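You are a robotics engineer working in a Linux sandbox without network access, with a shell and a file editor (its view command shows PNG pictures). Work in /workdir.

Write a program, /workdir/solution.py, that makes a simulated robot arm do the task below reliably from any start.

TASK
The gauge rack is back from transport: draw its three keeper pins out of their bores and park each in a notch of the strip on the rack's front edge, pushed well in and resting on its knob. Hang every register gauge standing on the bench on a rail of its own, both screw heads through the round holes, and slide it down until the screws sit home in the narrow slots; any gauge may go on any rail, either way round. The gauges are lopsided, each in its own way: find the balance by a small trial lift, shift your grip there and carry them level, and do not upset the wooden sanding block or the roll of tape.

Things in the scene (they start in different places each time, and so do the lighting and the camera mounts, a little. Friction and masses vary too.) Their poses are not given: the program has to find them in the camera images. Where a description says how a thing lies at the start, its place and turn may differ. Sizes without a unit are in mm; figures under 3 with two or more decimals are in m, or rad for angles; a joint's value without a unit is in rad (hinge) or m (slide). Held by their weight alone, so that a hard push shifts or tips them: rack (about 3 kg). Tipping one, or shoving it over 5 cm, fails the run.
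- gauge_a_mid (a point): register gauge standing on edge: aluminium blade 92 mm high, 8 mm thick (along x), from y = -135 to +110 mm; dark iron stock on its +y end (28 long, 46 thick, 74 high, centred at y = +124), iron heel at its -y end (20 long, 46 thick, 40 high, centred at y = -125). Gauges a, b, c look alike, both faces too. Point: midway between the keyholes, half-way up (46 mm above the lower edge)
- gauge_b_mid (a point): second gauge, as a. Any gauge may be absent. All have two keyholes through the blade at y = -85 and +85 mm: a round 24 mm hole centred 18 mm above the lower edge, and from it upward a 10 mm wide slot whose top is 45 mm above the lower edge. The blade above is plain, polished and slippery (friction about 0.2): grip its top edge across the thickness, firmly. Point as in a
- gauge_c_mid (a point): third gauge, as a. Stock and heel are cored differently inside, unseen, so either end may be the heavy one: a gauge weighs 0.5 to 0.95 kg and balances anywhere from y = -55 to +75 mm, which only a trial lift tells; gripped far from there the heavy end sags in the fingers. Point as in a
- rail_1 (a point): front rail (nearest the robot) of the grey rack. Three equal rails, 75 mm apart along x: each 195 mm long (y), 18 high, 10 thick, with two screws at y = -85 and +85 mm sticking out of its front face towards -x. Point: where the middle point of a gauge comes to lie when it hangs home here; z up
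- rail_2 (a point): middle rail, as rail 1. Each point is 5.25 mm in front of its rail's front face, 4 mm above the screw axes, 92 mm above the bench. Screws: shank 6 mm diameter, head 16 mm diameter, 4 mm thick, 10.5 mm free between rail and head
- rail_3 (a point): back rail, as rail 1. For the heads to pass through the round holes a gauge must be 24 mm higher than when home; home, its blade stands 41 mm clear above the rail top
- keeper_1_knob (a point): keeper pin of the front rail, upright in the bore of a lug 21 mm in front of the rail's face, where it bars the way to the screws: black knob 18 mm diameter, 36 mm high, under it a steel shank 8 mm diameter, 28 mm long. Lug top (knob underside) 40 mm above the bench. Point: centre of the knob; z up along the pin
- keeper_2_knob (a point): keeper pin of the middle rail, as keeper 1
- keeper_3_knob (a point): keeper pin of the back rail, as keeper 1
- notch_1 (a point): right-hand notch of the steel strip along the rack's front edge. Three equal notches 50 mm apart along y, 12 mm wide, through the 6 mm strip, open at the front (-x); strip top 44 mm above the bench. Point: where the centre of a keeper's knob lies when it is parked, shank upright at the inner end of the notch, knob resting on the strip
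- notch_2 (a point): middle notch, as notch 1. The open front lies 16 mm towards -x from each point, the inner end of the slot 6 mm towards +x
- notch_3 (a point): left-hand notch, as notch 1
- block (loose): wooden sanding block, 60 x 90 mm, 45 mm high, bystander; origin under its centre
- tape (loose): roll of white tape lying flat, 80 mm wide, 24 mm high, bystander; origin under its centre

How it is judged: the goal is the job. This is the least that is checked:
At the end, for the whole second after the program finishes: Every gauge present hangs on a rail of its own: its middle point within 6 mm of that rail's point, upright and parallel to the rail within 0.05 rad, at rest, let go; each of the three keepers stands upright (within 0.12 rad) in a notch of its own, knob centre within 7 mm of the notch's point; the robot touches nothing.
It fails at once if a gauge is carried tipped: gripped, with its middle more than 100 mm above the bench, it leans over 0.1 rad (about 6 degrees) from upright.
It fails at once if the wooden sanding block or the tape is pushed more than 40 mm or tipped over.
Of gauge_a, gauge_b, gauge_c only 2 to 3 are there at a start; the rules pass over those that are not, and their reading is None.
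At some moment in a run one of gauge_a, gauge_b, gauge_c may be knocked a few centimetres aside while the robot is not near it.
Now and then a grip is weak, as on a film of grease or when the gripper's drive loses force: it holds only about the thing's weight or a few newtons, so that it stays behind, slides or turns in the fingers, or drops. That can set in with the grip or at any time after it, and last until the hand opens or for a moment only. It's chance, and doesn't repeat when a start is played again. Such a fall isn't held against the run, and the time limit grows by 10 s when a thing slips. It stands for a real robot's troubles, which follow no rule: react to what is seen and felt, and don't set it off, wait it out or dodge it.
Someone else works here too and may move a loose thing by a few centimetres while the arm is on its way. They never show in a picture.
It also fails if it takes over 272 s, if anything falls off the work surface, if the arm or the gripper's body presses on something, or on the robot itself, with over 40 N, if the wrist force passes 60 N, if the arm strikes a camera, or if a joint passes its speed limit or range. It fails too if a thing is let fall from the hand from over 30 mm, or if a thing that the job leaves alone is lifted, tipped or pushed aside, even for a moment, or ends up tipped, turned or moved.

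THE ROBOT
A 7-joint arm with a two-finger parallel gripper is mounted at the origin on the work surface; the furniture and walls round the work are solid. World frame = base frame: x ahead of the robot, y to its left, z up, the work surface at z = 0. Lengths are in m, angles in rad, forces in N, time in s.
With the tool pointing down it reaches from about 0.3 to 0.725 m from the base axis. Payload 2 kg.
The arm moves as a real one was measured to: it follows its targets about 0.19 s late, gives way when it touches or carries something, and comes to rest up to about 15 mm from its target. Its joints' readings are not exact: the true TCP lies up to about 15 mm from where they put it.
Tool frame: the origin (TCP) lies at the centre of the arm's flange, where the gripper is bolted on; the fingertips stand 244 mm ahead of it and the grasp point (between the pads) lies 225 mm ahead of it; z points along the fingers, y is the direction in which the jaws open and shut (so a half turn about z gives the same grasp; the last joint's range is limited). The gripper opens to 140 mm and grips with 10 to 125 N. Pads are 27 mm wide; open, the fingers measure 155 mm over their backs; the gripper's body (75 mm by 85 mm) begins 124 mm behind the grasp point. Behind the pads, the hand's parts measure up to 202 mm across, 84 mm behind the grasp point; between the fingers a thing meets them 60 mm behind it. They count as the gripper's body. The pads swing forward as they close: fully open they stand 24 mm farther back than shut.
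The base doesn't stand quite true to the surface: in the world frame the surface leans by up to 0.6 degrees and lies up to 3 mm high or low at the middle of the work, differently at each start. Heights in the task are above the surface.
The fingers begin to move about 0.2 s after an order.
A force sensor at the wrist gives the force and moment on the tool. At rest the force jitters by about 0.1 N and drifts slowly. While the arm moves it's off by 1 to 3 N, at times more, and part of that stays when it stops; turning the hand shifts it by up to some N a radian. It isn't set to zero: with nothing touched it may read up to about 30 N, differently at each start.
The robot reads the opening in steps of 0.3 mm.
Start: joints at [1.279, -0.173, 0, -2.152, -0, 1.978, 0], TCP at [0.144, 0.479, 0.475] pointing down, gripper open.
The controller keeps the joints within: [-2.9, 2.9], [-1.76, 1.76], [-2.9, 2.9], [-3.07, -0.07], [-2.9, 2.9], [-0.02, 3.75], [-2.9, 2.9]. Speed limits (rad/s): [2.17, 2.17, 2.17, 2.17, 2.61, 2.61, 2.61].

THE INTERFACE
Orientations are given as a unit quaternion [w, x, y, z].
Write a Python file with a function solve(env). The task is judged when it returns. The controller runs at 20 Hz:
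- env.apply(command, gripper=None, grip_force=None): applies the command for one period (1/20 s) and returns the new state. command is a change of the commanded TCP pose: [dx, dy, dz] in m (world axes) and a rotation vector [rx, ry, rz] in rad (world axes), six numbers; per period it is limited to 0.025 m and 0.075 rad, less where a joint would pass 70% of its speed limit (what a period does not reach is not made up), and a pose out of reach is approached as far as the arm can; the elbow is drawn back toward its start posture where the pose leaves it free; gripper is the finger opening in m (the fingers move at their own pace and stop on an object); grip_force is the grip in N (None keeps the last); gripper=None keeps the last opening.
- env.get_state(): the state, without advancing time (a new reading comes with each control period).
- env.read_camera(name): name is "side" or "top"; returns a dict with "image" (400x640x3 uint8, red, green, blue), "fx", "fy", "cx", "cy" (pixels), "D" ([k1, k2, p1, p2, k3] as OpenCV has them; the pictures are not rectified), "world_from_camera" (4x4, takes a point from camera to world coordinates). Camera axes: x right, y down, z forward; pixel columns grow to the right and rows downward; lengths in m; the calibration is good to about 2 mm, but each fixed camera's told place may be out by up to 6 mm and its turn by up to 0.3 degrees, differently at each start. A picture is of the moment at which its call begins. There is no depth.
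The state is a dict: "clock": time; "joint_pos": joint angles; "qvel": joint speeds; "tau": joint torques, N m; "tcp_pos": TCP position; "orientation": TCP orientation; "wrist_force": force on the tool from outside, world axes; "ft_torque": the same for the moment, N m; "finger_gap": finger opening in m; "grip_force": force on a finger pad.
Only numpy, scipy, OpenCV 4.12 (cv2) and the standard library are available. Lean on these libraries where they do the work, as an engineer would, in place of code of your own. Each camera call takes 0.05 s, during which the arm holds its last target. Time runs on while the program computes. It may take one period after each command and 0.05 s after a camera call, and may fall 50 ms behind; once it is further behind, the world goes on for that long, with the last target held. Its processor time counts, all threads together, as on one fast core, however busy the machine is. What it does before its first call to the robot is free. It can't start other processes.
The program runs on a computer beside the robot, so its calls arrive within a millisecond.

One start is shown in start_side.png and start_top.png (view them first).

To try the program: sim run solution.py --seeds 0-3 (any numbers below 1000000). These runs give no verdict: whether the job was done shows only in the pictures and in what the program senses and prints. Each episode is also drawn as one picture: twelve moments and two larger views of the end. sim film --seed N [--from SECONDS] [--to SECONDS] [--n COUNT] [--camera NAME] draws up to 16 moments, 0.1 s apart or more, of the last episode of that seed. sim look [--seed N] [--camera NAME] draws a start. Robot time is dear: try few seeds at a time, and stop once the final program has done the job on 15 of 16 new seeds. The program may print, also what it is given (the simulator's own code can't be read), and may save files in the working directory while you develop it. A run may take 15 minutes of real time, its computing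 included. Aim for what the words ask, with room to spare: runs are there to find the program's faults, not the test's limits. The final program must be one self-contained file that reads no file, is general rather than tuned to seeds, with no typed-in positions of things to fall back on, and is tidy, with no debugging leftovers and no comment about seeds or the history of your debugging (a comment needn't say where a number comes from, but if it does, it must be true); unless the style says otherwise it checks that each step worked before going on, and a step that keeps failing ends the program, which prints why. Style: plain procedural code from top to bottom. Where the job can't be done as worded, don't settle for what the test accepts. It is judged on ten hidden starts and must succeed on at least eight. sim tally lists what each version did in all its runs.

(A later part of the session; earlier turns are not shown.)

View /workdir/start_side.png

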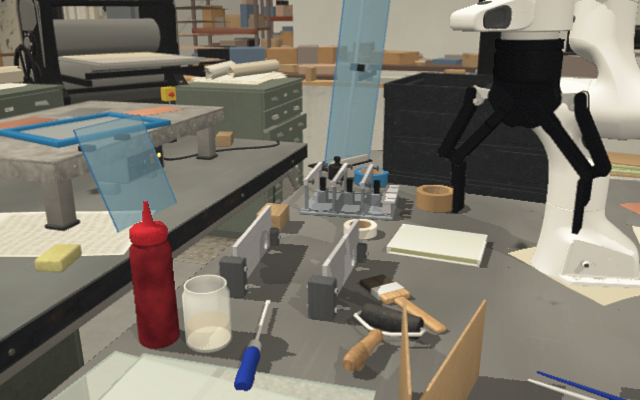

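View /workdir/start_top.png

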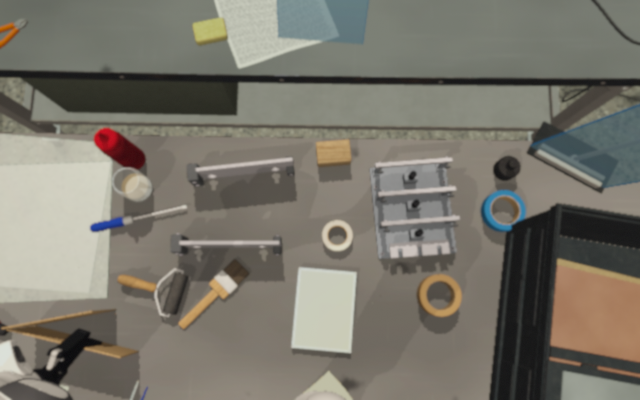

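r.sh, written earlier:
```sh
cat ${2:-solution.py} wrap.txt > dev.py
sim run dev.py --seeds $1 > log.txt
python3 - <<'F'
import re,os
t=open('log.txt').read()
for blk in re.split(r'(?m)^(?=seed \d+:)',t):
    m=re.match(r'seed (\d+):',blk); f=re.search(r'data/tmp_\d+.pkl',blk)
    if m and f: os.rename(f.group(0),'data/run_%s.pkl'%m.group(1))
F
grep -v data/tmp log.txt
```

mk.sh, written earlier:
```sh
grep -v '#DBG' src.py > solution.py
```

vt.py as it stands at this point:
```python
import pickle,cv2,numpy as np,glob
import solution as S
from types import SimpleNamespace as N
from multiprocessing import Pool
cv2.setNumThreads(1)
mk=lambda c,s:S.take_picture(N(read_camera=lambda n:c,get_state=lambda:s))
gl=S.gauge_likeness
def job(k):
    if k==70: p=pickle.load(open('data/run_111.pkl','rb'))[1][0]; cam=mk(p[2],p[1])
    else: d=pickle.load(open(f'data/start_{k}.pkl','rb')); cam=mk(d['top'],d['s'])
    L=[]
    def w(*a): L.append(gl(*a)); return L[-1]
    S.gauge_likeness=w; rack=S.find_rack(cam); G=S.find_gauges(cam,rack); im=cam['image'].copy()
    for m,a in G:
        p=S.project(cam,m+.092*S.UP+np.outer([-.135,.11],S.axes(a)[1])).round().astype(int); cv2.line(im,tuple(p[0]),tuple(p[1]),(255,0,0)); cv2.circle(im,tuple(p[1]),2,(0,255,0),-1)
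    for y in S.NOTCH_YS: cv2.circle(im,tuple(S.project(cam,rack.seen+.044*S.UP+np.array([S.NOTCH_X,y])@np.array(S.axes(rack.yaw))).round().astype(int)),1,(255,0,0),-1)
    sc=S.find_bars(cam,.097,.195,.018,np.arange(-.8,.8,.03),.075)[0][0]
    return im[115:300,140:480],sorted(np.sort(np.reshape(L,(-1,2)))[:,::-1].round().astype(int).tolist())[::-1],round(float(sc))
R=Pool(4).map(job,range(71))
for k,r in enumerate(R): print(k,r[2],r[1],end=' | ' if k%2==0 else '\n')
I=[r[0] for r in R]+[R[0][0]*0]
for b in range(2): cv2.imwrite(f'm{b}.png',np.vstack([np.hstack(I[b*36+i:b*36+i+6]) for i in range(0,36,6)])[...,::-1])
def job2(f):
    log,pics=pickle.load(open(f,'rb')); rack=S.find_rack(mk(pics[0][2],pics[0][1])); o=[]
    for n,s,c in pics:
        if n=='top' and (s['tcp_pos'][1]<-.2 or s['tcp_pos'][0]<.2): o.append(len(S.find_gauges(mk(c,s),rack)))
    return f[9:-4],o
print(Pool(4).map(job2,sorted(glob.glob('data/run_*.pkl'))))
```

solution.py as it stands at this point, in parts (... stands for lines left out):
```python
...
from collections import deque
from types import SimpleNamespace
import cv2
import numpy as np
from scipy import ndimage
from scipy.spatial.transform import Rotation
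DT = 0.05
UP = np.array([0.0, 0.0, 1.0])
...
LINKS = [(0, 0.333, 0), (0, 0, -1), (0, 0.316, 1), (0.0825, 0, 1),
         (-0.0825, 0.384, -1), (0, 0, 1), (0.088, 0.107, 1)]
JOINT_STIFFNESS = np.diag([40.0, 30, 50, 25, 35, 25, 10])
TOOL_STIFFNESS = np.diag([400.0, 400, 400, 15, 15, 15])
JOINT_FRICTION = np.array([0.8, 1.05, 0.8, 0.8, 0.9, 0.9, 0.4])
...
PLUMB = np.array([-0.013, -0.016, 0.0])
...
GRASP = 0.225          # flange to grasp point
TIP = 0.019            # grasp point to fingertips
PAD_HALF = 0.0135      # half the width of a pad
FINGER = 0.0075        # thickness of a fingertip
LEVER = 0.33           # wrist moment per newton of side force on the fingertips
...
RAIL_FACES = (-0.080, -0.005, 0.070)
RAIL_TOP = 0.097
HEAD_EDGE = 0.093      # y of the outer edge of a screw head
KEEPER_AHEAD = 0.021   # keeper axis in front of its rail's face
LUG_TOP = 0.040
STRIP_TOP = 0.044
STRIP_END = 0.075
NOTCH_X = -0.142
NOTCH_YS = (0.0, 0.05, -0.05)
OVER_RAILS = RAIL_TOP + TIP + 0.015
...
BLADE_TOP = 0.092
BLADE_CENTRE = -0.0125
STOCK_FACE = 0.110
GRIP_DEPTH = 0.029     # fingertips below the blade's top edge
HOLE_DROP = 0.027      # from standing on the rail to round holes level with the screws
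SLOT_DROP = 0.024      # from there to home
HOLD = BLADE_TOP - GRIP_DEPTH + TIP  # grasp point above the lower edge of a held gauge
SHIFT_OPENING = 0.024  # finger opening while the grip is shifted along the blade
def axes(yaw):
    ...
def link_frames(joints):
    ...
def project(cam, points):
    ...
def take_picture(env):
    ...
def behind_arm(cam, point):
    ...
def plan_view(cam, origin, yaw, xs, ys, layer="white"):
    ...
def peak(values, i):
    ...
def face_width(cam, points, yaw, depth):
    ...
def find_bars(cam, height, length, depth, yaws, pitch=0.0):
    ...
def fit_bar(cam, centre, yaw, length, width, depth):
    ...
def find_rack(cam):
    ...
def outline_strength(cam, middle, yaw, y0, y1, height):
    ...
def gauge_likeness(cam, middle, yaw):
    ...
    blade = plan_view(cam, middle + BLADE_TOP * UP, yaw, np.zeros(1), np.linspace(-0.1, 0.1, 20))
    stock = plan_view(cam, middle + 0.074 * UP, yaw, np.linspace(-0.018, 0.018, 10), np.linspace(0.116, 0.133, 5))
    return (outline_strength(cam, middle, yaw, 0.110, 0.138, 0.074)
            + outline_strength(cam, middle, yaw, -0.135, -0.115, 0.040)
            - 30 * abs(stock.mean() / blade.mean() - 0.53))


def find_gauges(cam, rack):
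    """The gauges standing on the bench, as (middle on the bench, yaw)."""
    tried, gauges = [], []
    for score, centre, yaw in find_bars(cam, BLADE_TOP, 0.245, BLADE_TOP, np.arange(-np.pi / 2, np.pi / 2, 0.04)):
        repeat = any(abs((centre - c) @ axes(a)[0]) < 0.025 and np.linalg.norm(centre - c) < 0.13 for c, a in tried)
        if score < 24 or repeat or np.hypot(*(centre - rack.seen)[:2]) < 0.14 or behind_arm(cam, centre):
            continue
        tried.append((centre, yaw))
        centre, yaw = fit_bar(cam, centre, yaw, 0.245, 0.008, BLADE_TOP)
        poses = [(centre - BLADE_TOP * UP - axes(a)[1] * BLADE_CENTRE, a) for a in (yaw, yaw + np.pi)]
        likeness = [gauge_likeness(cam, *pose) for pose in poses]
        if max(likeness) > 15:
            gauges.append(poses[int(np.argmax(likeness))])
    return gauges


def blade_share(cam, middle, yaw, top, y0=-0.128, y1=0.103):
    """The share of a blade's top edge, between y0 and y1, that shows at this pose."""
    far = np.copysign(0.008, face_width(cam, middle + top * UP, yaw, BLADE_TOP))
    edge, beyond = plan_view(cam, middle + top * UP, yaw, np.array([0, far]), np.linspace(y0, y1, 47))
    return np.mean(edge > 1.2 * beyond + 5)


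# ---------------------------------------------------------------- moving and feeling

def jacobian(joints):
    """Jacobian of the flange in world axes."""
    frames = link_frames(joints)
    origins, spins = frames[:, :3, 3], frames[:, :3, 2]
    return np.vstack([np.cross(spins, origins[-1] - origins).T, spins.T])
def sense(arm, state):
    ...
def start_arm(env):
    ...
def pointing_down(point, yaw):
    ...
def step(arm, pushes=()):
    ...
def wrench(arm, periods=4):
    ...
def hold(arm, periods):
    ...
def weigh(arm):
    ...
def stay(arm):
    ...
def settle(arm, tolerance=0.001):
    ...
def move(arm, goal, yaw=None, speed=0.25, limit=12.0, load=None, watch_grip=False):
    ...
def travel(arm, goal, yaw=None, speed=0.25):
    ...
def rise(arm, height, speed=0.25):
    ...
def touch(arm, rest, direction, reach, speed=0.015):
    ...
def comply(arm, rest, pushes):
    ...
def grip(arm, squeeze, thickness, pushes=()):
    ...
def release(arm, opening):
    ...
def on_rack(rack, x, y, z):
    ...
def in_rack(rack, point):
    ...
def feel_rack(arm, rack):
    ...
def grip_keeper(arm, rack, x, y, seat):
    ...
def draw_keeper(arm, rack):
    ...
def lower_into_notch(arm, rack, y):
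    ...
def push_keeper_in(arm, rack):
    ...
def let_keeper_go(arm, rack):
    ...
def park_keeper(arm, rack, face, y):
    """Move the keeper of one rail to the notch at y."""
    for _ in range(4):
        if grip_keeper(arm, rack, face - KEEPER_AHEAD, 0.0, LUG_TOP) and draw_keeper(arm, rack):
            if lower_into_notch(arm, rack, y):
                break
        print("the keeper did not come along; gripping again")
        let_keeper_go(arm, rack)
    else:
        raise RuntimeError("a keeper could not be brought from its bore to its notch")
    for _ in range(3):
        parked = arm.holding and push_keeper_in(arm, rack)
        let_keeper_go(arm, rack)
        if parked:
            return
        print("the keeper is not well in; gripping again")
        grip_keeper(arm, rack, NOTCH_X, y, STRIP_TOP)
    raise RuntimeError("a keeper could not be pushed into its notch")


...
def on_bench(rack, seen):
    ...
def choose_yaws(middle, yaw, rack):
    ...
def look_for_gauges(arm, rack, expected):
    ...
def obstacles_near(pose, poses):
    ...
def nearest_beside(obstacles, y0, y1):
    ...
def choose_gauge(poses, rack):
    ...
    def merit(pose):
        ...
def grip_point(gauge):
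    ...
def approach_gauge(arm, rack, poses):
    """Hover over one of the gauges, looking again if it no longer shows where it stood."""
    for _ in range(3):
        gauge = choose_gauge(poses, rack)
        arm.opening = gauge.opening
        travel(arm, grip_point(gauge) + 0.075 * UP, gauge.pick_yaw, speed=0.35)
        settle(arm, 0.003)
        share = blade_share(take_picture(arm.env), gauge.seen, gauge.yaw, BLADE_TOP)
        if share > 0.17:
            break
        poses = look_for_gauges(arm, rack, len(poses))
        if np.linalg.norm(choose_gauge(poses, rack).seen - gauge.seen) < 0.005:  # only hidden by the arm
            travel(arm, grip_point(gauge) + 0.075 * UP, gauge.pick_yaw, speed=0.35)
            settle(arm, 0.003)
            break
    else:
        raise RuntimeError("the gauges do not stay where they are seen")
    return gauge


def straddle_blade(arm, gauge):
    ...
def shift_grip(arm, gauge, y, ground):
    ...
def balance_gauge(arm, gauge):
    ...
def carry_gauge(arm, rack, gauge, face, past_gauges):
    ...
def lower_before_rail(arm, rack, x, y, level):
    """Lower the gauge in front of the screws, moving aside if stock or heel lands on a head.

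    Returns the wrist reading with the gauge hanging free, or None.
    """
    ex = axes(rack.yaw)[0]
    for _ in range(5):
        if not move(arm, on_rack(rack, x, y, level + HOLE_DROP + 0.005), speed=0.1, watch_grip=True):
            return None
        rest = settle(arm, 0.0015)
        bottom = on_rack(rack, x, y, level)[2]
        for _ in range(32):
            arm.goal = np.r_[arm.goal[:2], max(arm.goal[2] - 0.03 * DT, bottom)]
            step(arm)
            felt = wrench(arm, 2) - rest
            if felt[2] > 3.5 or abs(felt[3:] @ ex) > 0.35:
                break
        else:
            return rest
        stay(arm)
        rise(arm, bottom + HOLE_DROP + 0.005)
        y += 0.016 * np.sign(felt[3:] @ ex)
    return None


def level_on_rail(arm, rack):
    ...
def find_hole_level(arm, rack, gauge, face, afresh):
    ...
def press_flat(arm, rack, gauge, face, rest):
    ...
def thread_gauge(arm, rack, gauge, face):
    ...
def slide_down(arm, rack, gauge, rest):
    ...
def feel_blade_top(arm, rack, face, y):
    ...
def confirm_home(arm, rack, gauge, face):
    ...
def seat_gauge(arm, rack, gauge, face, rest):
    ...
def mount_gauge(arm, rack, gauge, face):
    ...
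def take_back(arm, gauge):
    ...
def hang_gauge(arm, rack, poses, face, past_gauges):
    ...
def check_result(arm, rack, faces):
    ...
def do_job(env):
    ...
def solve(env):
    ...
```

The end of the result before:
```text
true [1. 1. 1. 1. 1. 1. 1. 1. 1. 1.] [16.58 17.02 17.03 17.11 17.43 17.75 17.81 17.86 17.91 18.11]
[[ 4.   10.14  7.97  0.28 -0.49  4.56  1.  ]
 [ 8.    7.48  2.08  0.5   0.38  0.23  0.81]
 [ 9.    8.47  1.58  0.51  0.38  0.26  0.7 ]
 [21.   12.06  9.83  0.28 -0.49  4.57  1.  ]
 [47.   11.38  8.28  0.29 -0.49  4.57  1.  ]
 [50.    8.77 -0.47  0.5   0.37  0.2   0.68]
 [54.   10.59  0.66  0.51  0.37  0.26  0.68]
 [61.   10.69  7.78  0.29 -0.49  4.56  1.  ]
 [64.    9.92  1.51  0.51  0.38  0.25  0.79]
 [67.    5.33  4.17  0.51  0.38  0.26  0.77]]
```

```bash
cd /workdir && python3 - <<'E'
s=open('src.py').read()
s=s.replace("""        if max(likeness) > 15:
            gauges""","""        if max(likeness) > 14 and blade_share(cam, *poses[0], BLADE_TOP) > 0.7:
            gauges""")
a=s.index("def blade_share"); b=s.index("# ---------------------------------------------------------------- moving")
blk=s[a:b]; s=s[:a]+s[b:]
s=s.replace("def find_gauges(",blk+"def find_gauges(")
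s=s.replace("blade_share(cam, *poses[0], BLADE_TOP) > 0.7","blade_share(cam, *best, BLADE_TOP) > 0.7").replace("        if max(likeness) > 14","        best = poses[int(np.argmax(likeness))]\n        if max(likeness) > 14").replace("gauges.append(poses[int(np.argmax(likeness))])","gauges.append(best)")
open('src.py','w').write(s)
E
bash mk.sh; sed -n 212,240p src.py; sed -i "s/^for k,r in enumerate(R).*/print([len(r[3]) for r in R])/; s/,round(float(sc))$/,round(float(sc)),G/" vt.py; python3 vt.py
```

```bash
cd /workdir && bash r.sh 109,111 src.py
```

```text


def blade_share(cam, middle, yaw, top, y0=-0.128, y1=0.103):
    """The share of a blade's top edge, between y0 and y1, that shows at this pose."""
    far = np.copysign(0.008, face_width(cam, middle + top * UP, yaw, BLADE_TOP))
    edge, beyond = plan_view(cam, middle + top * UP, yaw, np.array([0, far]), np.linspace(y0, y1, 47))
    return np.mean(edge > 1.2 * beyond + 5)


def find_gauges(cam, rack):
    """The gauges standing on the bench, as (middle on the bench, yaw)."""
    tried, gauges = [], []
    for score, centre, yaw in find_bars(cam, BLADE_TOP, 0.245, BLADE_TOP, np.arange(-np.pi / 2, np.pi / 2, 0.04)):
        repeat = any(abs((centre - c) @ axes(a)[0]) < 0.025 and np.linalg.norm(centre - c) < 0.13 for c, a in tried)
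        if score < 24 or repeat or np.hypot(*(centre - rack.seen)[:2]) < 0.14 or behind_arm(cam, centre):
            continue
        tried.append((centre, yaw))
        centre, yaw = fit_bar(cam, centre, yaw, 0.245, 0.008, BLADE_TOP)
        poses = [(centre - BLADE_TOP * UP - axes(a)[1] * BLADE_CENTRE, a) for a in (yaw, yaw + np.pi)]
        likeness = [gauge_likeness(cam, *pose) for pose in poses]
        best = poses[int(np.argmax(likeness))]
        if max(likeness) > 14 and blade_share(cam, *best, BLADE_TOP) > 0.7:
            gauges.append(best)
    return gauges


# ---------------------------------------------------------------- moving and feeling

def jacobian(joints):
[3, 3, 3, 2, 2, 3, 2, 2, 3, 3, 3, 3, 3, 3, 3, 2, 3, 3, 3, 3, 3, 3, 2, 3, 3, 2, 2, 3, 2, 2, 2, 2, 2, 2, 3, 2, 3, 2, 3, 2, 3, 2, 3, 2, 2, 2, 2, 3, 2, 2, 2, 3, 2, 2, 2, 2, 2, 2, 2, 2, 3, 2, 3, 2, 2, 2, 3, 2, 2, 3, 3]
[('0', [3, 3, 2]), ('1', [3, 3, 3, 2, 2, 1]), ('10', [3, 3, 3, 2, 1, 0]), ('100', [2, 2]), ('103', [3, 3]), ('106', [2, 2]), ('109', [3, 3, 2, 1, 0]), ('11', [3, 3, 2, 1]), ('111', [3, 3, 3, 3]), ('12', [3, 3, 2, 1, 0]), ('13', [3, 3, 2, 1]), ('14', [3, 3, 2, 1]), ('15', [2, 2, 1, 0]), ('16', [3, 3, 2, 1, 0]), ('17', [3, 3, 2, 1, 0]), ('2', [3]), ('3', [2, 2, 2, 1, 0, 0, 0]), ('4', [2, 2, 2, 1, 0, 0, 0]), ('6', [2, 2, 2, 1]), ('7', [2, 2, 2, 1, 0]), ('8', [3, 3, 3, 2, 1]), ('9', [3, 3, 2, 2, 1, 0])]
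```

```text
seed 109: ran (162.45 s, 0.8 s of it while the program computed)
  peaks (forces smoothed over 0.04 s; joint_speed as a share of its limit): {'wrist_N': 17.18, 'joint_speed': 0.45}
  printed:
    15.5 rack felt [5.5 2.6 6.6] mm from where it was seen
    24.9 notch 0 [ 0.0011 -0.0001 -0.0001] False
    27.7 end [-0.141  -0.0007  0.0729] True False
    28.6 keeper parked
    38.5 notch 0 [ 0.0012 -0.0003 -0.0012] False
    41.3 end [-0.1405  0.0506  0.0711] True False
    42.3 keeper parked
    53.8 notch 0 [ 0.0011 -0.0006 -0.0009] False
    56.3 end [-0.1424 -0.0491  0.0718] True False
    57.2 keeper parked
    62.1 share 0.2127659574468085 [0.613  0.1807 0.    ] 3.2365488946393906 0.06
    65.2 aside [ 0.005   0.0005 -0.    ] -0.5107851389191194
    68.8 trial lift: 8.1 N, balance +46 mm from the grip
    68.8    across 0.009518609197326316 [-0.0019 -0.0002  0.    ]
    73.5 trial lift: 7.9 N, balance +3 mm from the grip
    73.5    across 0.05504184000799401 [-0.0029 -0.0003  0.    ]
    78.5 rail top 0.004741676716586471
    84.4 y corr -0.0007166951040302183
    89.0 in 13 4 0.000798301062335062 [-0.0026 -0.0543 -0.0022] -0.00723152175572328
    91.2 home 0.024727220042540993 False
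    91.6 gauge hung
    96.0 share 0.46808510638297873 [0.5219 0.2004 0.    ] 0.018046710185507246 0.06
    99.1 aside [0.005  0.0001 0.    ] 0.5194328105444783
    102.6 trial lift: 6.4 N, balance -47 mm from the grip
    102.6    across 0.010249436610718676 [-0.0012 -0.     -0.    ]
    107.2 trial lift: 6.1 N, balance -4 mm from the grip
    107.2    across -0.037005107874611386 [-0.0006 -0.     -0.    ]
    113.7 rail top 0.00459006333190802
    118.8 y corr -0.003692784977263837
    122.4 in 14 4 -0.03472644924945478 [-0.0025 -0.041  -0.0015] -0.0059933205159321545
    124.4 home 0.024452533436663454 False
    124.7 gauge hung
    129.1 share 0.574468085106383 [0.4166 0.2236 0.    ] 0.019350862192641732 0.06
    132.1 aside [0.0061 0.0001 0.    ] 0.768066055464335
    135.6 trial lift: 5.0 N, balance +13 mm from the grip
    135.6    across 0.009785865000017007 [0.0033 0.0001 0.    ]
    139.7 trial lift: 5.4 N, balance -3 mm from the grip
    139.7    across 0.022949078912048535 [0.0026 0.0001 0.    ]
    145.9 rail top 0.0045251736326401976
    151.2 y corr -0.005029887700354889
    154.8 in 14 4 -0.030934134525654626 [-0.0018  0.0175 -0.002 ] -0.0050960714817192
    156.9 home 0.024335405672207017 False
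    157.2 gauge hung
    161.0 knob 0.34381062
    161.0 knob 0.3507017
    161.0 knob 0.34985244
    161.0 done: three keepers parked, 3 gauges hung
seed 111: ran (166.61 s, 0.81 s of it while the program computed)
  peaks (forces smoothed over 0.04 s; joint_speed as a share of its limit): {'wrist_N': 13.59, 'joint_speed': 0.42}; upsets: ['gauge_a knocked at 12.4 s']
  printed:
    15.1 rack felt [ 3.6 -2.6  5.9] mm from where it was seen
    24.5 notch 0 [ 0.001  -0.0004  0.0003] False
    27.1 end [-0.1413 -0.0004  0.0734] True False
    28.0 keeper parked
    37.5 notch 0 [ 0.0018 -0.0007  0.0055] True
    38.5 the keeper is not well in; gripping again
    44.7 the keeper is not well in; gripping again
    50.2 end [-0.1432  0.0504  0.0724] True False
    51.1 keeper parked
    62.5 notch 0 [ 0.001  -0.0006 -0.0002] False
    65.2 end [-0.1425 -0.0493  0.0721] True False
    66.1 keeper parked
    70.6 share 0.425531914893617 [0.6369 0.1092 0.    ] -0.234958115783457 0.06
    77.2 trial lift: 7.2 N, balance +45 mm from the grip
    77.2    across 0.010549162504514403 [-0.0012  0.0003 -0.    ]
    81.8 trial lift: 7.2 N, balance -1 mm from the grip
    81.8    across 0.05592046568112413 [ 0.0007 -0.0002  0.    ]
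    88.3 rail top 0.0030527600203652944
    93.3 y corr -0.002716747831066943
    97.0 in 12 4 0.006959119438872913 [-0.0019  0.0529 -0.0022] -0.004931514806226778
    99.2 home 0.02438860532373069 False
    99.5 gauge hung
    104.0 share 0.46808510638297873 [0.563  0.1651 0.    ] -0.18077043314626653 0.06
    110.6 trial lift: 6.3 N, balance -1 mm from the grip
    110.6    across 0.010556926213355475 [ 0.0031 -0.0006  0.    ]
    117.3 rail top 0.0027097226038181738
    122.4 y corr -0.004463561794568121
    125.9 in 14 4 -0.0074200409049696315 [-0.003   0.0061 -0.0017] -0.004424417504418132
    128.0 home 0.024339610759497282 False
    128.4 gauge hung
    132.8 share 0.48936170212765956 [0.4493 0.2456 0.    ] 3.0079675783452164 0.06
    139.4 trial lift: 5.7 N, balance -55 mm from the grip
    139.4    across 0.009968620469147697 [ 0.0013 -0.0002 -0.    ]
    144.2 trial lift: 5.2 N, balance +2 mm from the grip
    144.2    across -0.04549578300064578 [ 0.0013 -0.0002 -0.    ]
    151.1 rail top 0.0022136059897740895
    156.1 y corr 0.002770482212320867
    159.5 in 12 12 -0.040111859100232565 [-0.0023  0.0426 -0.0015] -0.0025465843926453235
    161.4 home 0.024212332601019043 False
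    161.7 gauge hung
    165.1 knob 0.28582948
    165.1 knob 0.29473874
    165.1 knob 0.29471222
    165.1 done: three keepers parked, 3 gauges hung
seed 109 drawn, picture: /workdir/pics/film_125_109.png
seed 111 drawn, picture: /workdir/pics/film_125_111.png
2 run
```

```bash
cd /workdir && python3 - <<'E'
import pickle,numpy as np
np.set_printoptions(precision=4,suppress=True)
log,p=pickle.load(open('data/run_111.pkl','rb'))
for s in log:
    if 36.5<s['clock']<50 and round(s['clock']*20)%4==0: print('%.2f'%s['clock'],s['pos'],'%.4f %.1f'%(s['finger_gap'],s['grip_force']),s['wrist_force'])
E
```

View /workdir/pics/film_125_111.png

```text
36.59 [ 0.4006 -0.243   0.0986] 0.0139 63.9 [  8.0962 -10.4874   0.8707]
36.79 [ 0.4005 -0.243   0.0949] 0.0139 63.9 [ 8.3421 -9.3561  0.8745]
36.99 [ 0.4003 -0.243   0.0907] 0.0139 63.9 [  8.1138 -10.1186   0.5607]
37.19 [ 0.4003 -0.243   0.0866] 0.0139 63.9 [  7.6639 -10.0376   1.3143]
37.39 [ 0.401  -0.2433  0.0834] 0.0139 64.2 [ 7.6317 -9.6214  3.3663]
37.59 [ 0.4018 -0.244   0.0834] 0.0139 64.3 [ 6.7991 -8.675   6.751 ]
37.79 [ 0.4016 -0.2439  0.0835] 0.0237 0.0 [ 7.5498 -9.8673  1.4013]
37.99 [ 0.4003 -0.2431  0.0831] 0.0401 0.0 [ 7.8812 -9.9574  0.6629]
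38.19 [ 0.3996 -0.2428  0.0851] 0.0401 0.0 [ 7.9001 -9.6851  0.5201]
38.39 [ 0.3997 -0.2433  0.1022] 0.0401 0.0 [ 9.0512 -9.3741  0.9607]
38.59 [ 0.4009 -0.2446  0.1302] 0.0401 0.0 [ 6.9222 -9.8182  1.629 ]
38.79 [ 0.4024 -0.2456  0.1402] 0.0401 0.0 [ 8.5821 -9.5445  1.7489]
38.99 [ 0.4013 -0.2435  0.1367] 0.0401 0.0 [  7.2057 -10.2898   1.2758]
39.19 [ 0.4043 -0.2441  0.1364] 0.0401 0.0 [  8.4046 -10.3366   1.651 ]
39.39 [ 0.4046 -0.2443  0.1367] 0.0401 0.0 [  7.8938 -10.3437   1.5337]
39.59 [ 0.405  -0.2445  0.1357] 0.0401 0.0 [ 8.7586 -9.7594  2.31  ]
39.79 [ 0.4054 -0.2446  0.1273] 0.0401 0.0 [ 8.0041 -9.2215  1.2372]
39.99 [ 0.405  -0.244   0.1121] 0.0401 0.0 [  7.5201 -11.5399   0.2486]
40.19 [ 0.4051 -0.2438  0.0966] 0.0401 0.0 [  7.8935 -10.0268   1.0744]
40.39 [ 0.4051 -0.2435  0.0841] 0.0401 0.0 [  8.0105 -10.5517   0.7529]
40.59 [ 0.4046 -0.2432  0.0777] 0.0401 0.0 [  7.5282 -10.1375   1.4576]
40.79 [ 0.4055 -0.2441  0.0781] 0.0401 0.0 [  7.6446 -10.1302   1.3483]
40.99 [ 0.4055 -0.2441  0.078 ] 0.0401 0.0 [  7.88   -10.1655   1.1856]
41.19 [ 0.4057 -0.2442  0.0785] 0.0145 58.8 [  8.3869 -10.1905   0.9663]
41.39 [ 0.4053 -0.244   0.0783] 0.0174 10.1 [  8.2249 -10.2308   0.6769]
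41.59 [ 0.4052 -0.2439  0.0781] 0.0174 8.9 [  8.1537 -10.5899   0.7436]
41.79 [ 0.4052 -0.2439  0.0781] 0.0174 8.9 [  7.9735 -10.3007   0.5861]
41.99 [ 0.4051 -0.2439  0.078 ] 0.0174 8.9 [  7.9511 -10.3955   1.0446]
42.19 [ 0.4044 -0.2435  0.0783] 0.0174 8.9 [  7.8988 -10.0643   0.8218]
42.39 [ 0.4045 -0.2436  0.0793] 0.0174 8.9 [  8.1338 -10.0259   0.9842]
42.59 [ 0.4045 -0.2436  0.0794] 0.0174 8.9 [  8.0152 -10.3565   1.0514]
42.79 [ 0.4049 -0.2437  0.0797] 0.0174 8.9 [ 7.9365 -9.8542  0.8438]
42.99 [ 0.407  -0.2439  0.0805] 0.0174 8.9 [  7.5819 -10.4719   0.824 ]
43.19 [ 0.4103 -0.2445  0.0801] 0.0174 8.9 [  8.3401 -10.2278   1.1427]
43.39 [ 0.4126 -0.2451  0.0794] 0.0174 8.8 [  7.3303 -10.3342   1.107 ]
43.59 [ 0.4152 -0.2454  0.0795] 0.0174 8.7 [  7.7099 -10.1946   0.6055]
43.79 [ 0.4154 -0.2453  0.0796] 0.0174 8.7 [  7.4734 -10.1028   1.2973]
43.99 [ 0.4164 -0.2455  0.08  ] 0.0174 8.7 [  7.8507 -10.1981   0.8306]
44.19 [ 0.4164 -0.2454  0.08  ] 0.0398 0.0 [  7.889  -10.0264   0.9425]
44.39 [ 0.4158 -0.2451  0.0806] 0.0401 0.0 [ 8.2143 -9.5471  0.0481]
44.59 [ 0.4166 -0.2456  0.0935] 0.0401 0.0 [  8.2814 -11.0959   1.5817]
44.79 [ 0.4179 -0.2469  0.1225] 0.0401 0.0 [  8.8474 -10.407    2.2382]
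44.99 [ 0.4183 -0.2477  0.1409] 0.0401 0.0 [ 8.1652 -9.7174  2.5898]
45.19 [ 0.4085 -0.2448  0.1375] 0.0401 0.0 [  7.2895 -10.4659   0.9117]
45.39 [ 0.4051 -0.2435  0.1347] 0.0401 0.0 [  8.0612 -10.3606   1.1302]
45.59 [ 0.4055 -0.2439  0.1376] 0.0401 0.0 [  7.7169 -10.5334   1.0687]
45.79 [ 0.4056 -0.2436  0.1372] 0.0401 0.0 [  8.1846 -10.1671   0.6707]
45.99 [ 0.4054 -0.2434  0.1321] 0.0401 0.0 [ 8.133  -9.9769  1.3729]
46.19 [ 0.4054 -0.2432  0.1205] 0.0401 0.0 [ 7.9951 -9.921   1.1005]
46.39 [ 0.4054 -0.2431  0.1044] 0.0401 0.0 [ 7.7779 -9.7008  0.9088]
46.59 [ 0.4052 -0.2429  0.0898] 0.0401 0.0 [ 8.4885 -9.5785  0.7923]
46.79 [ 0.4052 -0.2427  0.08  ] 0.0401 0.0 [ 8.3078 -9.8241  1.3273]
46.99 [ 0.4052 -0.2427  0.0776] 0.0401 0.0 [ 7.7421 -9.9127  1.6918]
47.19 [ 0.4058 -0.2433  0.0779] 0.0401 0.0 [  8.0594 -10.3629   1.4357]
47.39 [ 0.4058 -0.2433  0.0779] 0.0177 2.3 [  8.2223 -10.0124   4.9096]
47.59 [ 0.4056 -0.2434  0.0784] 0.0145 59.1 [  7.6463 -10.1222   2.4112]
47.79 [ 0.4053 -0.2432  0.0782] 0.0145 59.1 [  7.7604 -10.1251   2.2984]
47.99 [ 0.4053 -0.2432  0.0782] 0.0145 59.1 [  7.6673 -10.3198   2.3514]
48.19 [ 0.4054 -0.2433  0.0782] 0.0145 59.1 [  7.7939 -10.2021   1.2521]
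48.39 [ 0.4052 -0.2432  0.0783] 0.0145 59.1 [  7.9246 -10.6398   0.9136]
48.59 [ 0.4046 -0.2429  0.0789] 0.0145 59.1 [  8.1099 -10.0694   0.6115]
48.79 [ 0.4048 -0.243   0.0793] 0.0145 59.1 [ 8.2821 -9.9205  0.794 ]
48.99 [ 0.4048 -0.243   0.0793] 0.0145 59.1 [  8.1009 -10.1517   0.4956]
49.19 [ 0.4059 -0.2435  0.0802] 0.0145 59.1 [  6.7383 -10.3382   1.0134]
49.39 [ 0.4066 -0.2433  0.0798] 0.0145 59.1 [ 5.1851 -9.613   0.9768]
49.59 [ 0.407  -0.2435  0.0784] 0.0145 59.4 [ 2.9786 -8.6669  3.9063]
49.79 [ 0.4062 -0.2439  0.0787] 0.0145 59.2 [  7.0906 -10.197    0.707 ]
49.99 [ 0.4061 -0.244   0.0785] 0.0145 59.4 [ 6.3072 -9.6066  4.7279]
```

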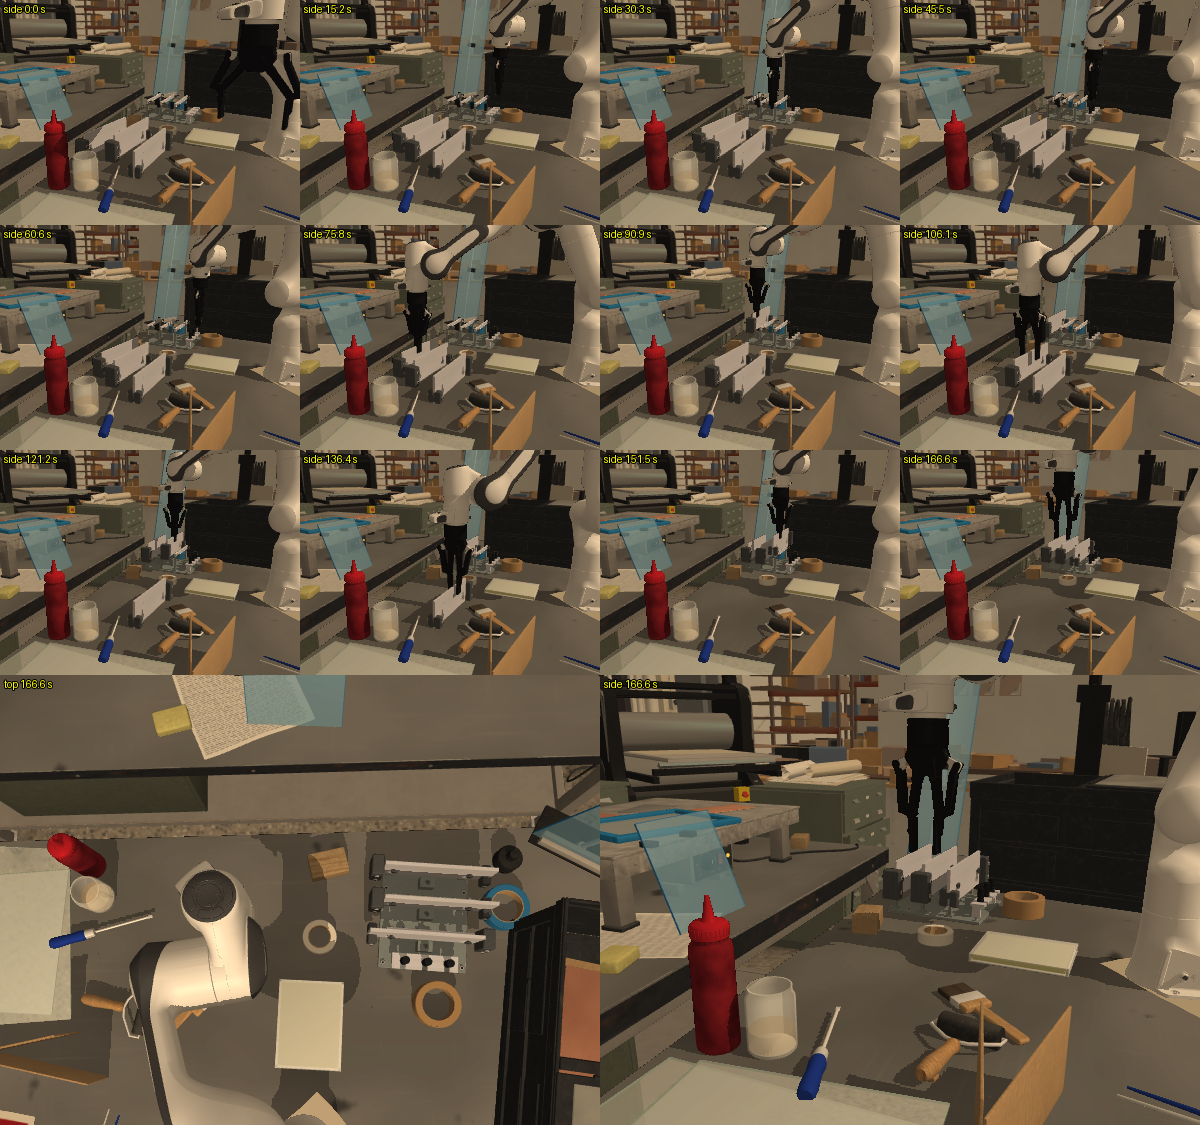

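```bash
cd /workdir && python3 - <<'E'
s=open('src.py').read()
s=s.replace("""    for _ in range(3):
        parked =""","""    for _ in range(5):
        parked =""")
open('src.py','w').write(s)
s=open('inj.txt').read()
s=s.replace("    _s0(Simple","""    if MODE==5:
        P=PLUMB.copy()
        def tb(k,*a): g['PLUMB']=P+[{1:.04,2:-.03}.get(k,0),0,0]
        def tc(k,*a): g['PLUMB']=P
        hook('balance_gauge',tb); hook('find_hole_level',tc)
        def f(k,*a): g['HEAD_EDGE']=0.082 if n['balance_gauge']==3 and not n.get('x') else 0.093; n['x']=n['balance_gauge']==3
        hook('thread_gauge',f)
    _s0(Simple""")
open('inj.txt','w').write(s)
E
bash mk.sh; (cat src.py; echo MODE=5; cat inj.txt) > t.py; bash r.sh 109 t.py | grep -v across
```

```text
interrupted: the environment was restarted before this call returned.
```

Call bash:
```json
{"restart": true}
```

```bash
cd /workdir; nproc; grep -n -B1 "parked = arm" src.py solution.py; grep -v '#DBG' src.py | diff - solution.py && echo same; grep -ciE 'DBG|seed' solution.py; python3 -c "import solution"; cat log.txt | head -5; timeout 20 sim tally | tail -6; ls -lt --time-style=full-iso pics | head -24; pgrep -af 'sim run'
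```

```text
4
src.py-550-    for _ in range(5):
src.py:551:        parked = arm.holding and push_keeper_in(arm, rack)
--
solution.py-548-    for _ in range(5):
solution.py:549:        parked = arm.holding and push_keeper_in(arm, rack)
same
0
version 16, solution.py: 16 runs, on seeds 100-115; peak wrist force 20 N, highest fall 0 mm
version 17, dev.py: 3 runs, on seeds 100,103,106; peak wrist force 9 N, highest fall 0 mm
version 18, dev.py: 2 runs, on seeds 109,111; peak wrist force 17 N, highest fall 0 mm
version 19, dev.py: 2 runs, on seeds 109,111; peak wrist force 17 N, highest fall 0 mm
version 20, dev.py: 1 runs, on seeds 109; peak wrist force 8 N, highest fall 0 mm
The program as it stands hasn't run.
total 45292
-rw-r--r-- 1 agent agent 771285 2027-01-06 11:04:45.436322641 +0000 film_125_111.png
-rw-r--r-- 1 agent agent 802465 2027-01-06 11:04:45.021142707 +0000 film_125_109.png
-rw-r--r-- 1 agent agent 755036 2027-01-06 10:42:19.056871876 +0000 film_73_111.png
-rw-r--r-- 1 agent agent 797501 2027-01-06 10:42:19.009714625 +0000 film_73_109.png
-rw-r--r-- 1 agent agent 477378 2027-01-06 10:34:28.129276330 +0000 part_4_109.png
-rw-r--r-- 1 agent agent 835925 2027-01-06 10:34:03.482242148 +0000 film_71_115.png
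-rw-r--r-- 1 agent agent 858273 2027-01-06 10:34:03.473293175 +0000 film_71_114.png
-rw-r--r-- 1 agent agent 813075 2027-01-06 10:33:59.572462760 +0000 film_71_113.png
-rw-r--r-- 1 agent agent 797473 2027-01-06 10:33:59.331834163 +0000 film_71_112.png
-rw-r--r-- 1 agent agent 758559 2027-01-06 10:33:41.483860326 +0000 film_71_111.png
-rw-r--r-- 1 agent agent 823724 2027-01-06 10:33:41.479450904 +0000 film_71_110.png
-rw-r--r-- 1 agent agent 798434 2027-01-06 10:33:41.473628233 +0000 film_71_109.png
-rw-r--r-- 1 agent agent 800220 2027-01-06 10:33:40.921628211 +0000 film_71_108.png
-rw-r--r-- 1 agent agent 809280 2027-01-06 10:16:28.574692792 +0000 film_63_106.png
-rw-r--r-- 1 agent agent 833648 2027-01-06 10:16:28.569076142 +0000 film_63_103.png
-rw-r--r-- 1 agent agent 801190 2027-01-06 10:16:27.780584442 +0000 film_63_100.png
-rw-r--r-- 1 agent agent 820381 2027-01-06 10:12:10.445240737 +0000 film_60_107.png
-rw-r--r-- 1 agent agent 820105 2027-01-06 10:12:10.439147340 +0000 film_60_106.png
-rw-r--r-- 1 agent agent 823325 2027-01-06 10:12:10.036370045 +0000 film_60_105.png
-rw-r--r-- 1 agent agent 720051 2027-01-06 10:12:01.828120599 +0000 film_60_104.png
-rw-r--r-- 1 agent agent 846337 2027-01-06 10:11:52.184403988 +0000 film_60_103.png
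-rw-r--r-- 1 agent agent 759336 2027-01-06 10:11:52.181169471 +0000 film_60_102.png
-rw-r--r-- 1 agent agent 792051 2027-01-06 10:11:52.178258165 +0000 film_60_101.png
```

```bash
cd /workdir && timeout 300 sim run solution.py --seeds 200-207 > f1.txt 2>&1; grep -vE 'trial lift: [0-9]|keeper parked$|gauge hung$|printed|rack felt' f1.txt
```

```bash
cd /workdir; cat f1.txt | head; timeout 15 sim tally | tail -3; ls -lt --time-style=full-iso pics | head -10; uptime
```

```text
version 19, dev.py: 2 runs, on seeds 109,111; peak wrist force 17 N, highest fall 0 mm
version 20, dev.py: 1 runs, on seeds 109; peak wrist force 8 N, highest fall 0 mm
version 21, solution.py as it stands: 4 runs, on seeds 200-203; peak wrist force 20 N, highest fall 0 mm
total 45292
-rw-r--r-- 1 agent agent 771285 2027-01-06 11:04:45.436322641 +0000 film_125_111.png
-rw-r--r-- 1 agent agent 802465 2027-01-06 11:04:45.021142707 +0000 film_125_109.png
-rw-r--r-- 1 agent agent 755036 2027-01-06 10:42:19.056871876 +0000 film_73_111.png
-rw-r--r-- 1 agent agent 797501 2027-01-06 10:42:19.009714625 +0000 film_73_109.png
-rw-r--r-- 1 agent agent 477378 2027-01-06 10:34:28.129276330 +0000 part_4_109.png
-rw-r--r-- 1 agent agent 835925 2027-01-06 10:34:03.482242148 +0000 film_71_115.png
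-rw-r--r-- 1 agent agent 858273 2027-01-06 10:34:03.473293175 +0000 film_71_114.png
-rw-r--r-- 1 agent agent 813075 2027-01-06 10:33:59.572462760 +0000 film_71_113.png
-rw-r--r-- 1 agent agent 797473 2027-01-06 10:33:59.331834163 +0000 film_71_112.png
 11:11:44 up  3:48,  0 users,  load average: 3.46, 3.04, 2.41
```

```bash
cd /workdir && (nohup setsid sim run solution.py --seeds 208-211 > f2.txt 2>&1 &) ; for s in 200 201 202 203; do timeout 25 sim film --seed $s --from 100 --n 4 --camera top 2>&1 | tail -2; done
```

```text
picture: /workdir/pics/part_5_200.png
picture: /workdir/pics/part_6_201.png
picture: /workdir/pics/part_7_202.png
picture: /workdir/pics/part_8_203.png
```

```bash
cd /workdir && python3 - <<'E'
import cv2,numpy as np
I=[cv2.imread(f'pics/part_{5+i}_{200+i}.png') for i in range(4)]
print([i.shape for i in I])
cv2.imwrite('m0.png',np.vstack([cv2.resize(i,(1600,int(i.shape[0]*1600/i.shape[1]))) for i in I]))
E
```

View /workdir/m0.png

```text
[(900, 1200, 3), (900, 1200, 3), (900, 1200, 3), (900, 1200, 3)]
```

```text
read_image /workdir/m0.png failed: ret.returncode=1, ret.stderr=b'convert: the picture is 1600x4800 pixels; each side may be at most 4096\n'
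```

```bash
cd /workdir && python3 - <<'E'
import cv2,numpy as np
I=[cv2.imread(f'pics/part_{5+i}_{200+i}.png')[450:,600:] for i in range(4)]
I=[cv2.resize(i,None,fx=1.4,fy=1.4) for i in I]
cv2.imwrite('m0.png',np.vstack([np.hstack(I[:2]),np.hstack(I[2:])]))
E
```

View /workdir/m0.png

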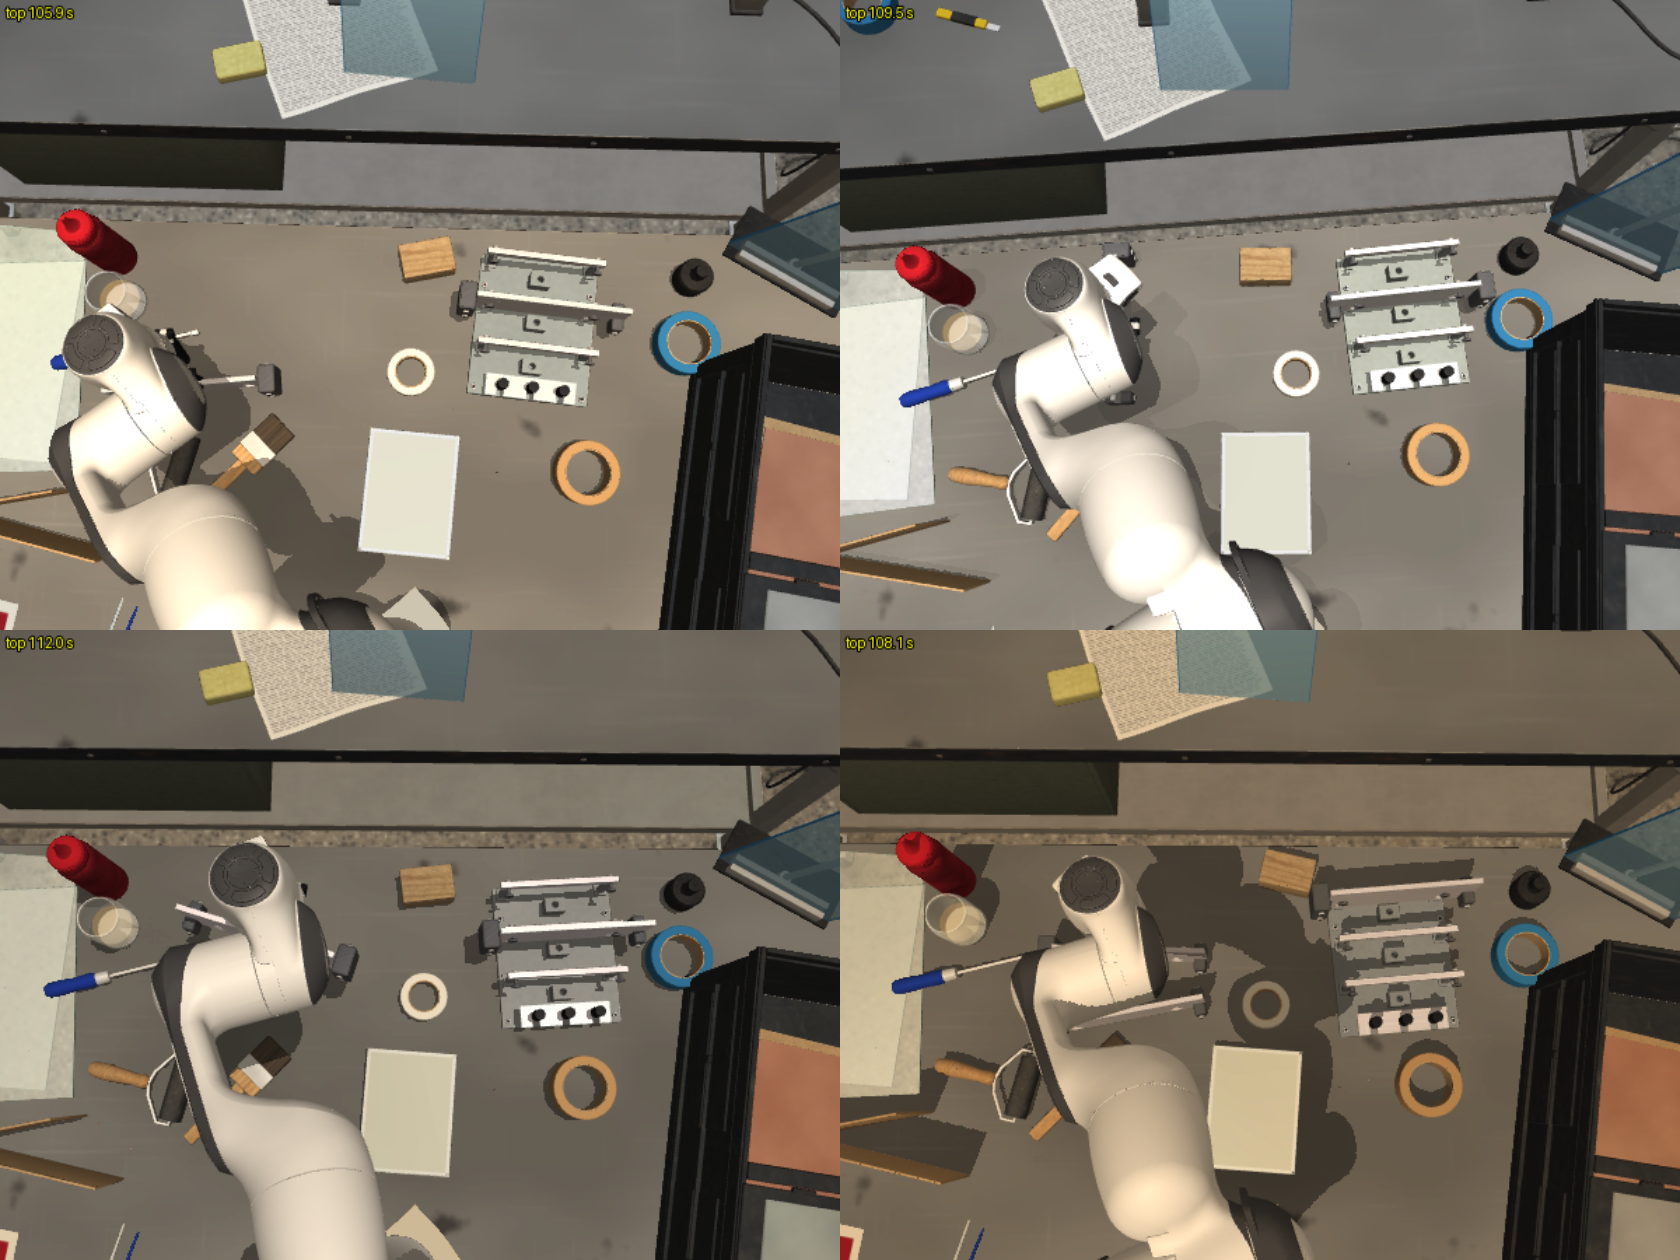

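```bash
cd /workdir && while pgrep -f 'sim run solution' >/dev/null && ! grep -q 'drawn' f2.txt && [ $(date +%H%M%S) -lt 112100 ]; do sleep 3; done; sleep 2; grep -vE 'trial lift: [0-9]|keeper parked$|printed|rack felt' f2.txt; timeout 10 sim tally | tail -2
```

```text
nohup: failed to run command 'setsid': No such file or directory
version 20, dev.py: 1 runs, on seeds 109; peak wrist force 8 N, highest fall 0 mm
version 21, solution.py as it stands: 4 runs, on seeds 200-203; peak wrist force 20 N, highest fall 0 mm
```

```bash
cd /workdir; timeout 480 sim run solution.py --seeds 208-211 > f2.txt 2>&1; grep -vE 'trial lift: [0-9]|keeper parked$|printed|rack felt' f2.txt
```

```bash
cd /workdir && timeout 5 sim tally | tail -1; for s in 208 209 210 211; do timeout 9 sim film --seed $s --from 60 --n 4 --camera top 2>&1 | tail -1; done; python3 - <<'E'
import cv2,numpy as np,glob
I=[cv2.imread(f)[450:,600:] for s in range(208,212) for f in glob.glob(f'pics/part_*_{s}.png')[-1:]]
I+=[np.zeros((450,600,3),np.uint8)]*(4-len(I))
cv2.imwrite('m0.png',np.vstack([np.hstack(I[:2]),np.hstack(I[2:])]))
E
```

View /workdir/m0.png

```text
version 21, solution.py as it stands: 8 runs, on seeds 200-203,208-211; peak wrist force 20 N, highest fall 0 mm
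picture: /workdir/pics/part_9_208.png
picture: /workdir/pics/part_10_209.png
picture: /workdir/pics/part_11_210.png
picture: /workdir/pics/part_12_211.png
```

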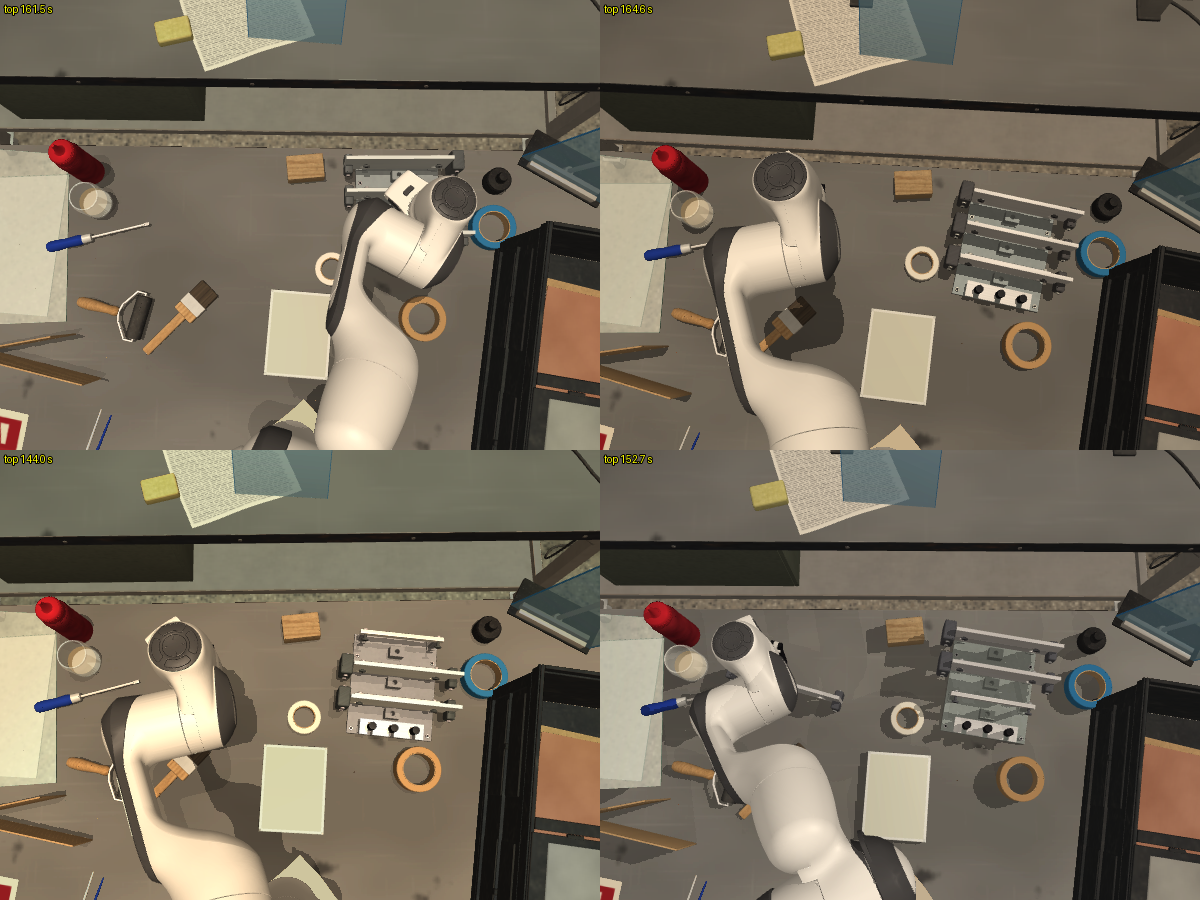

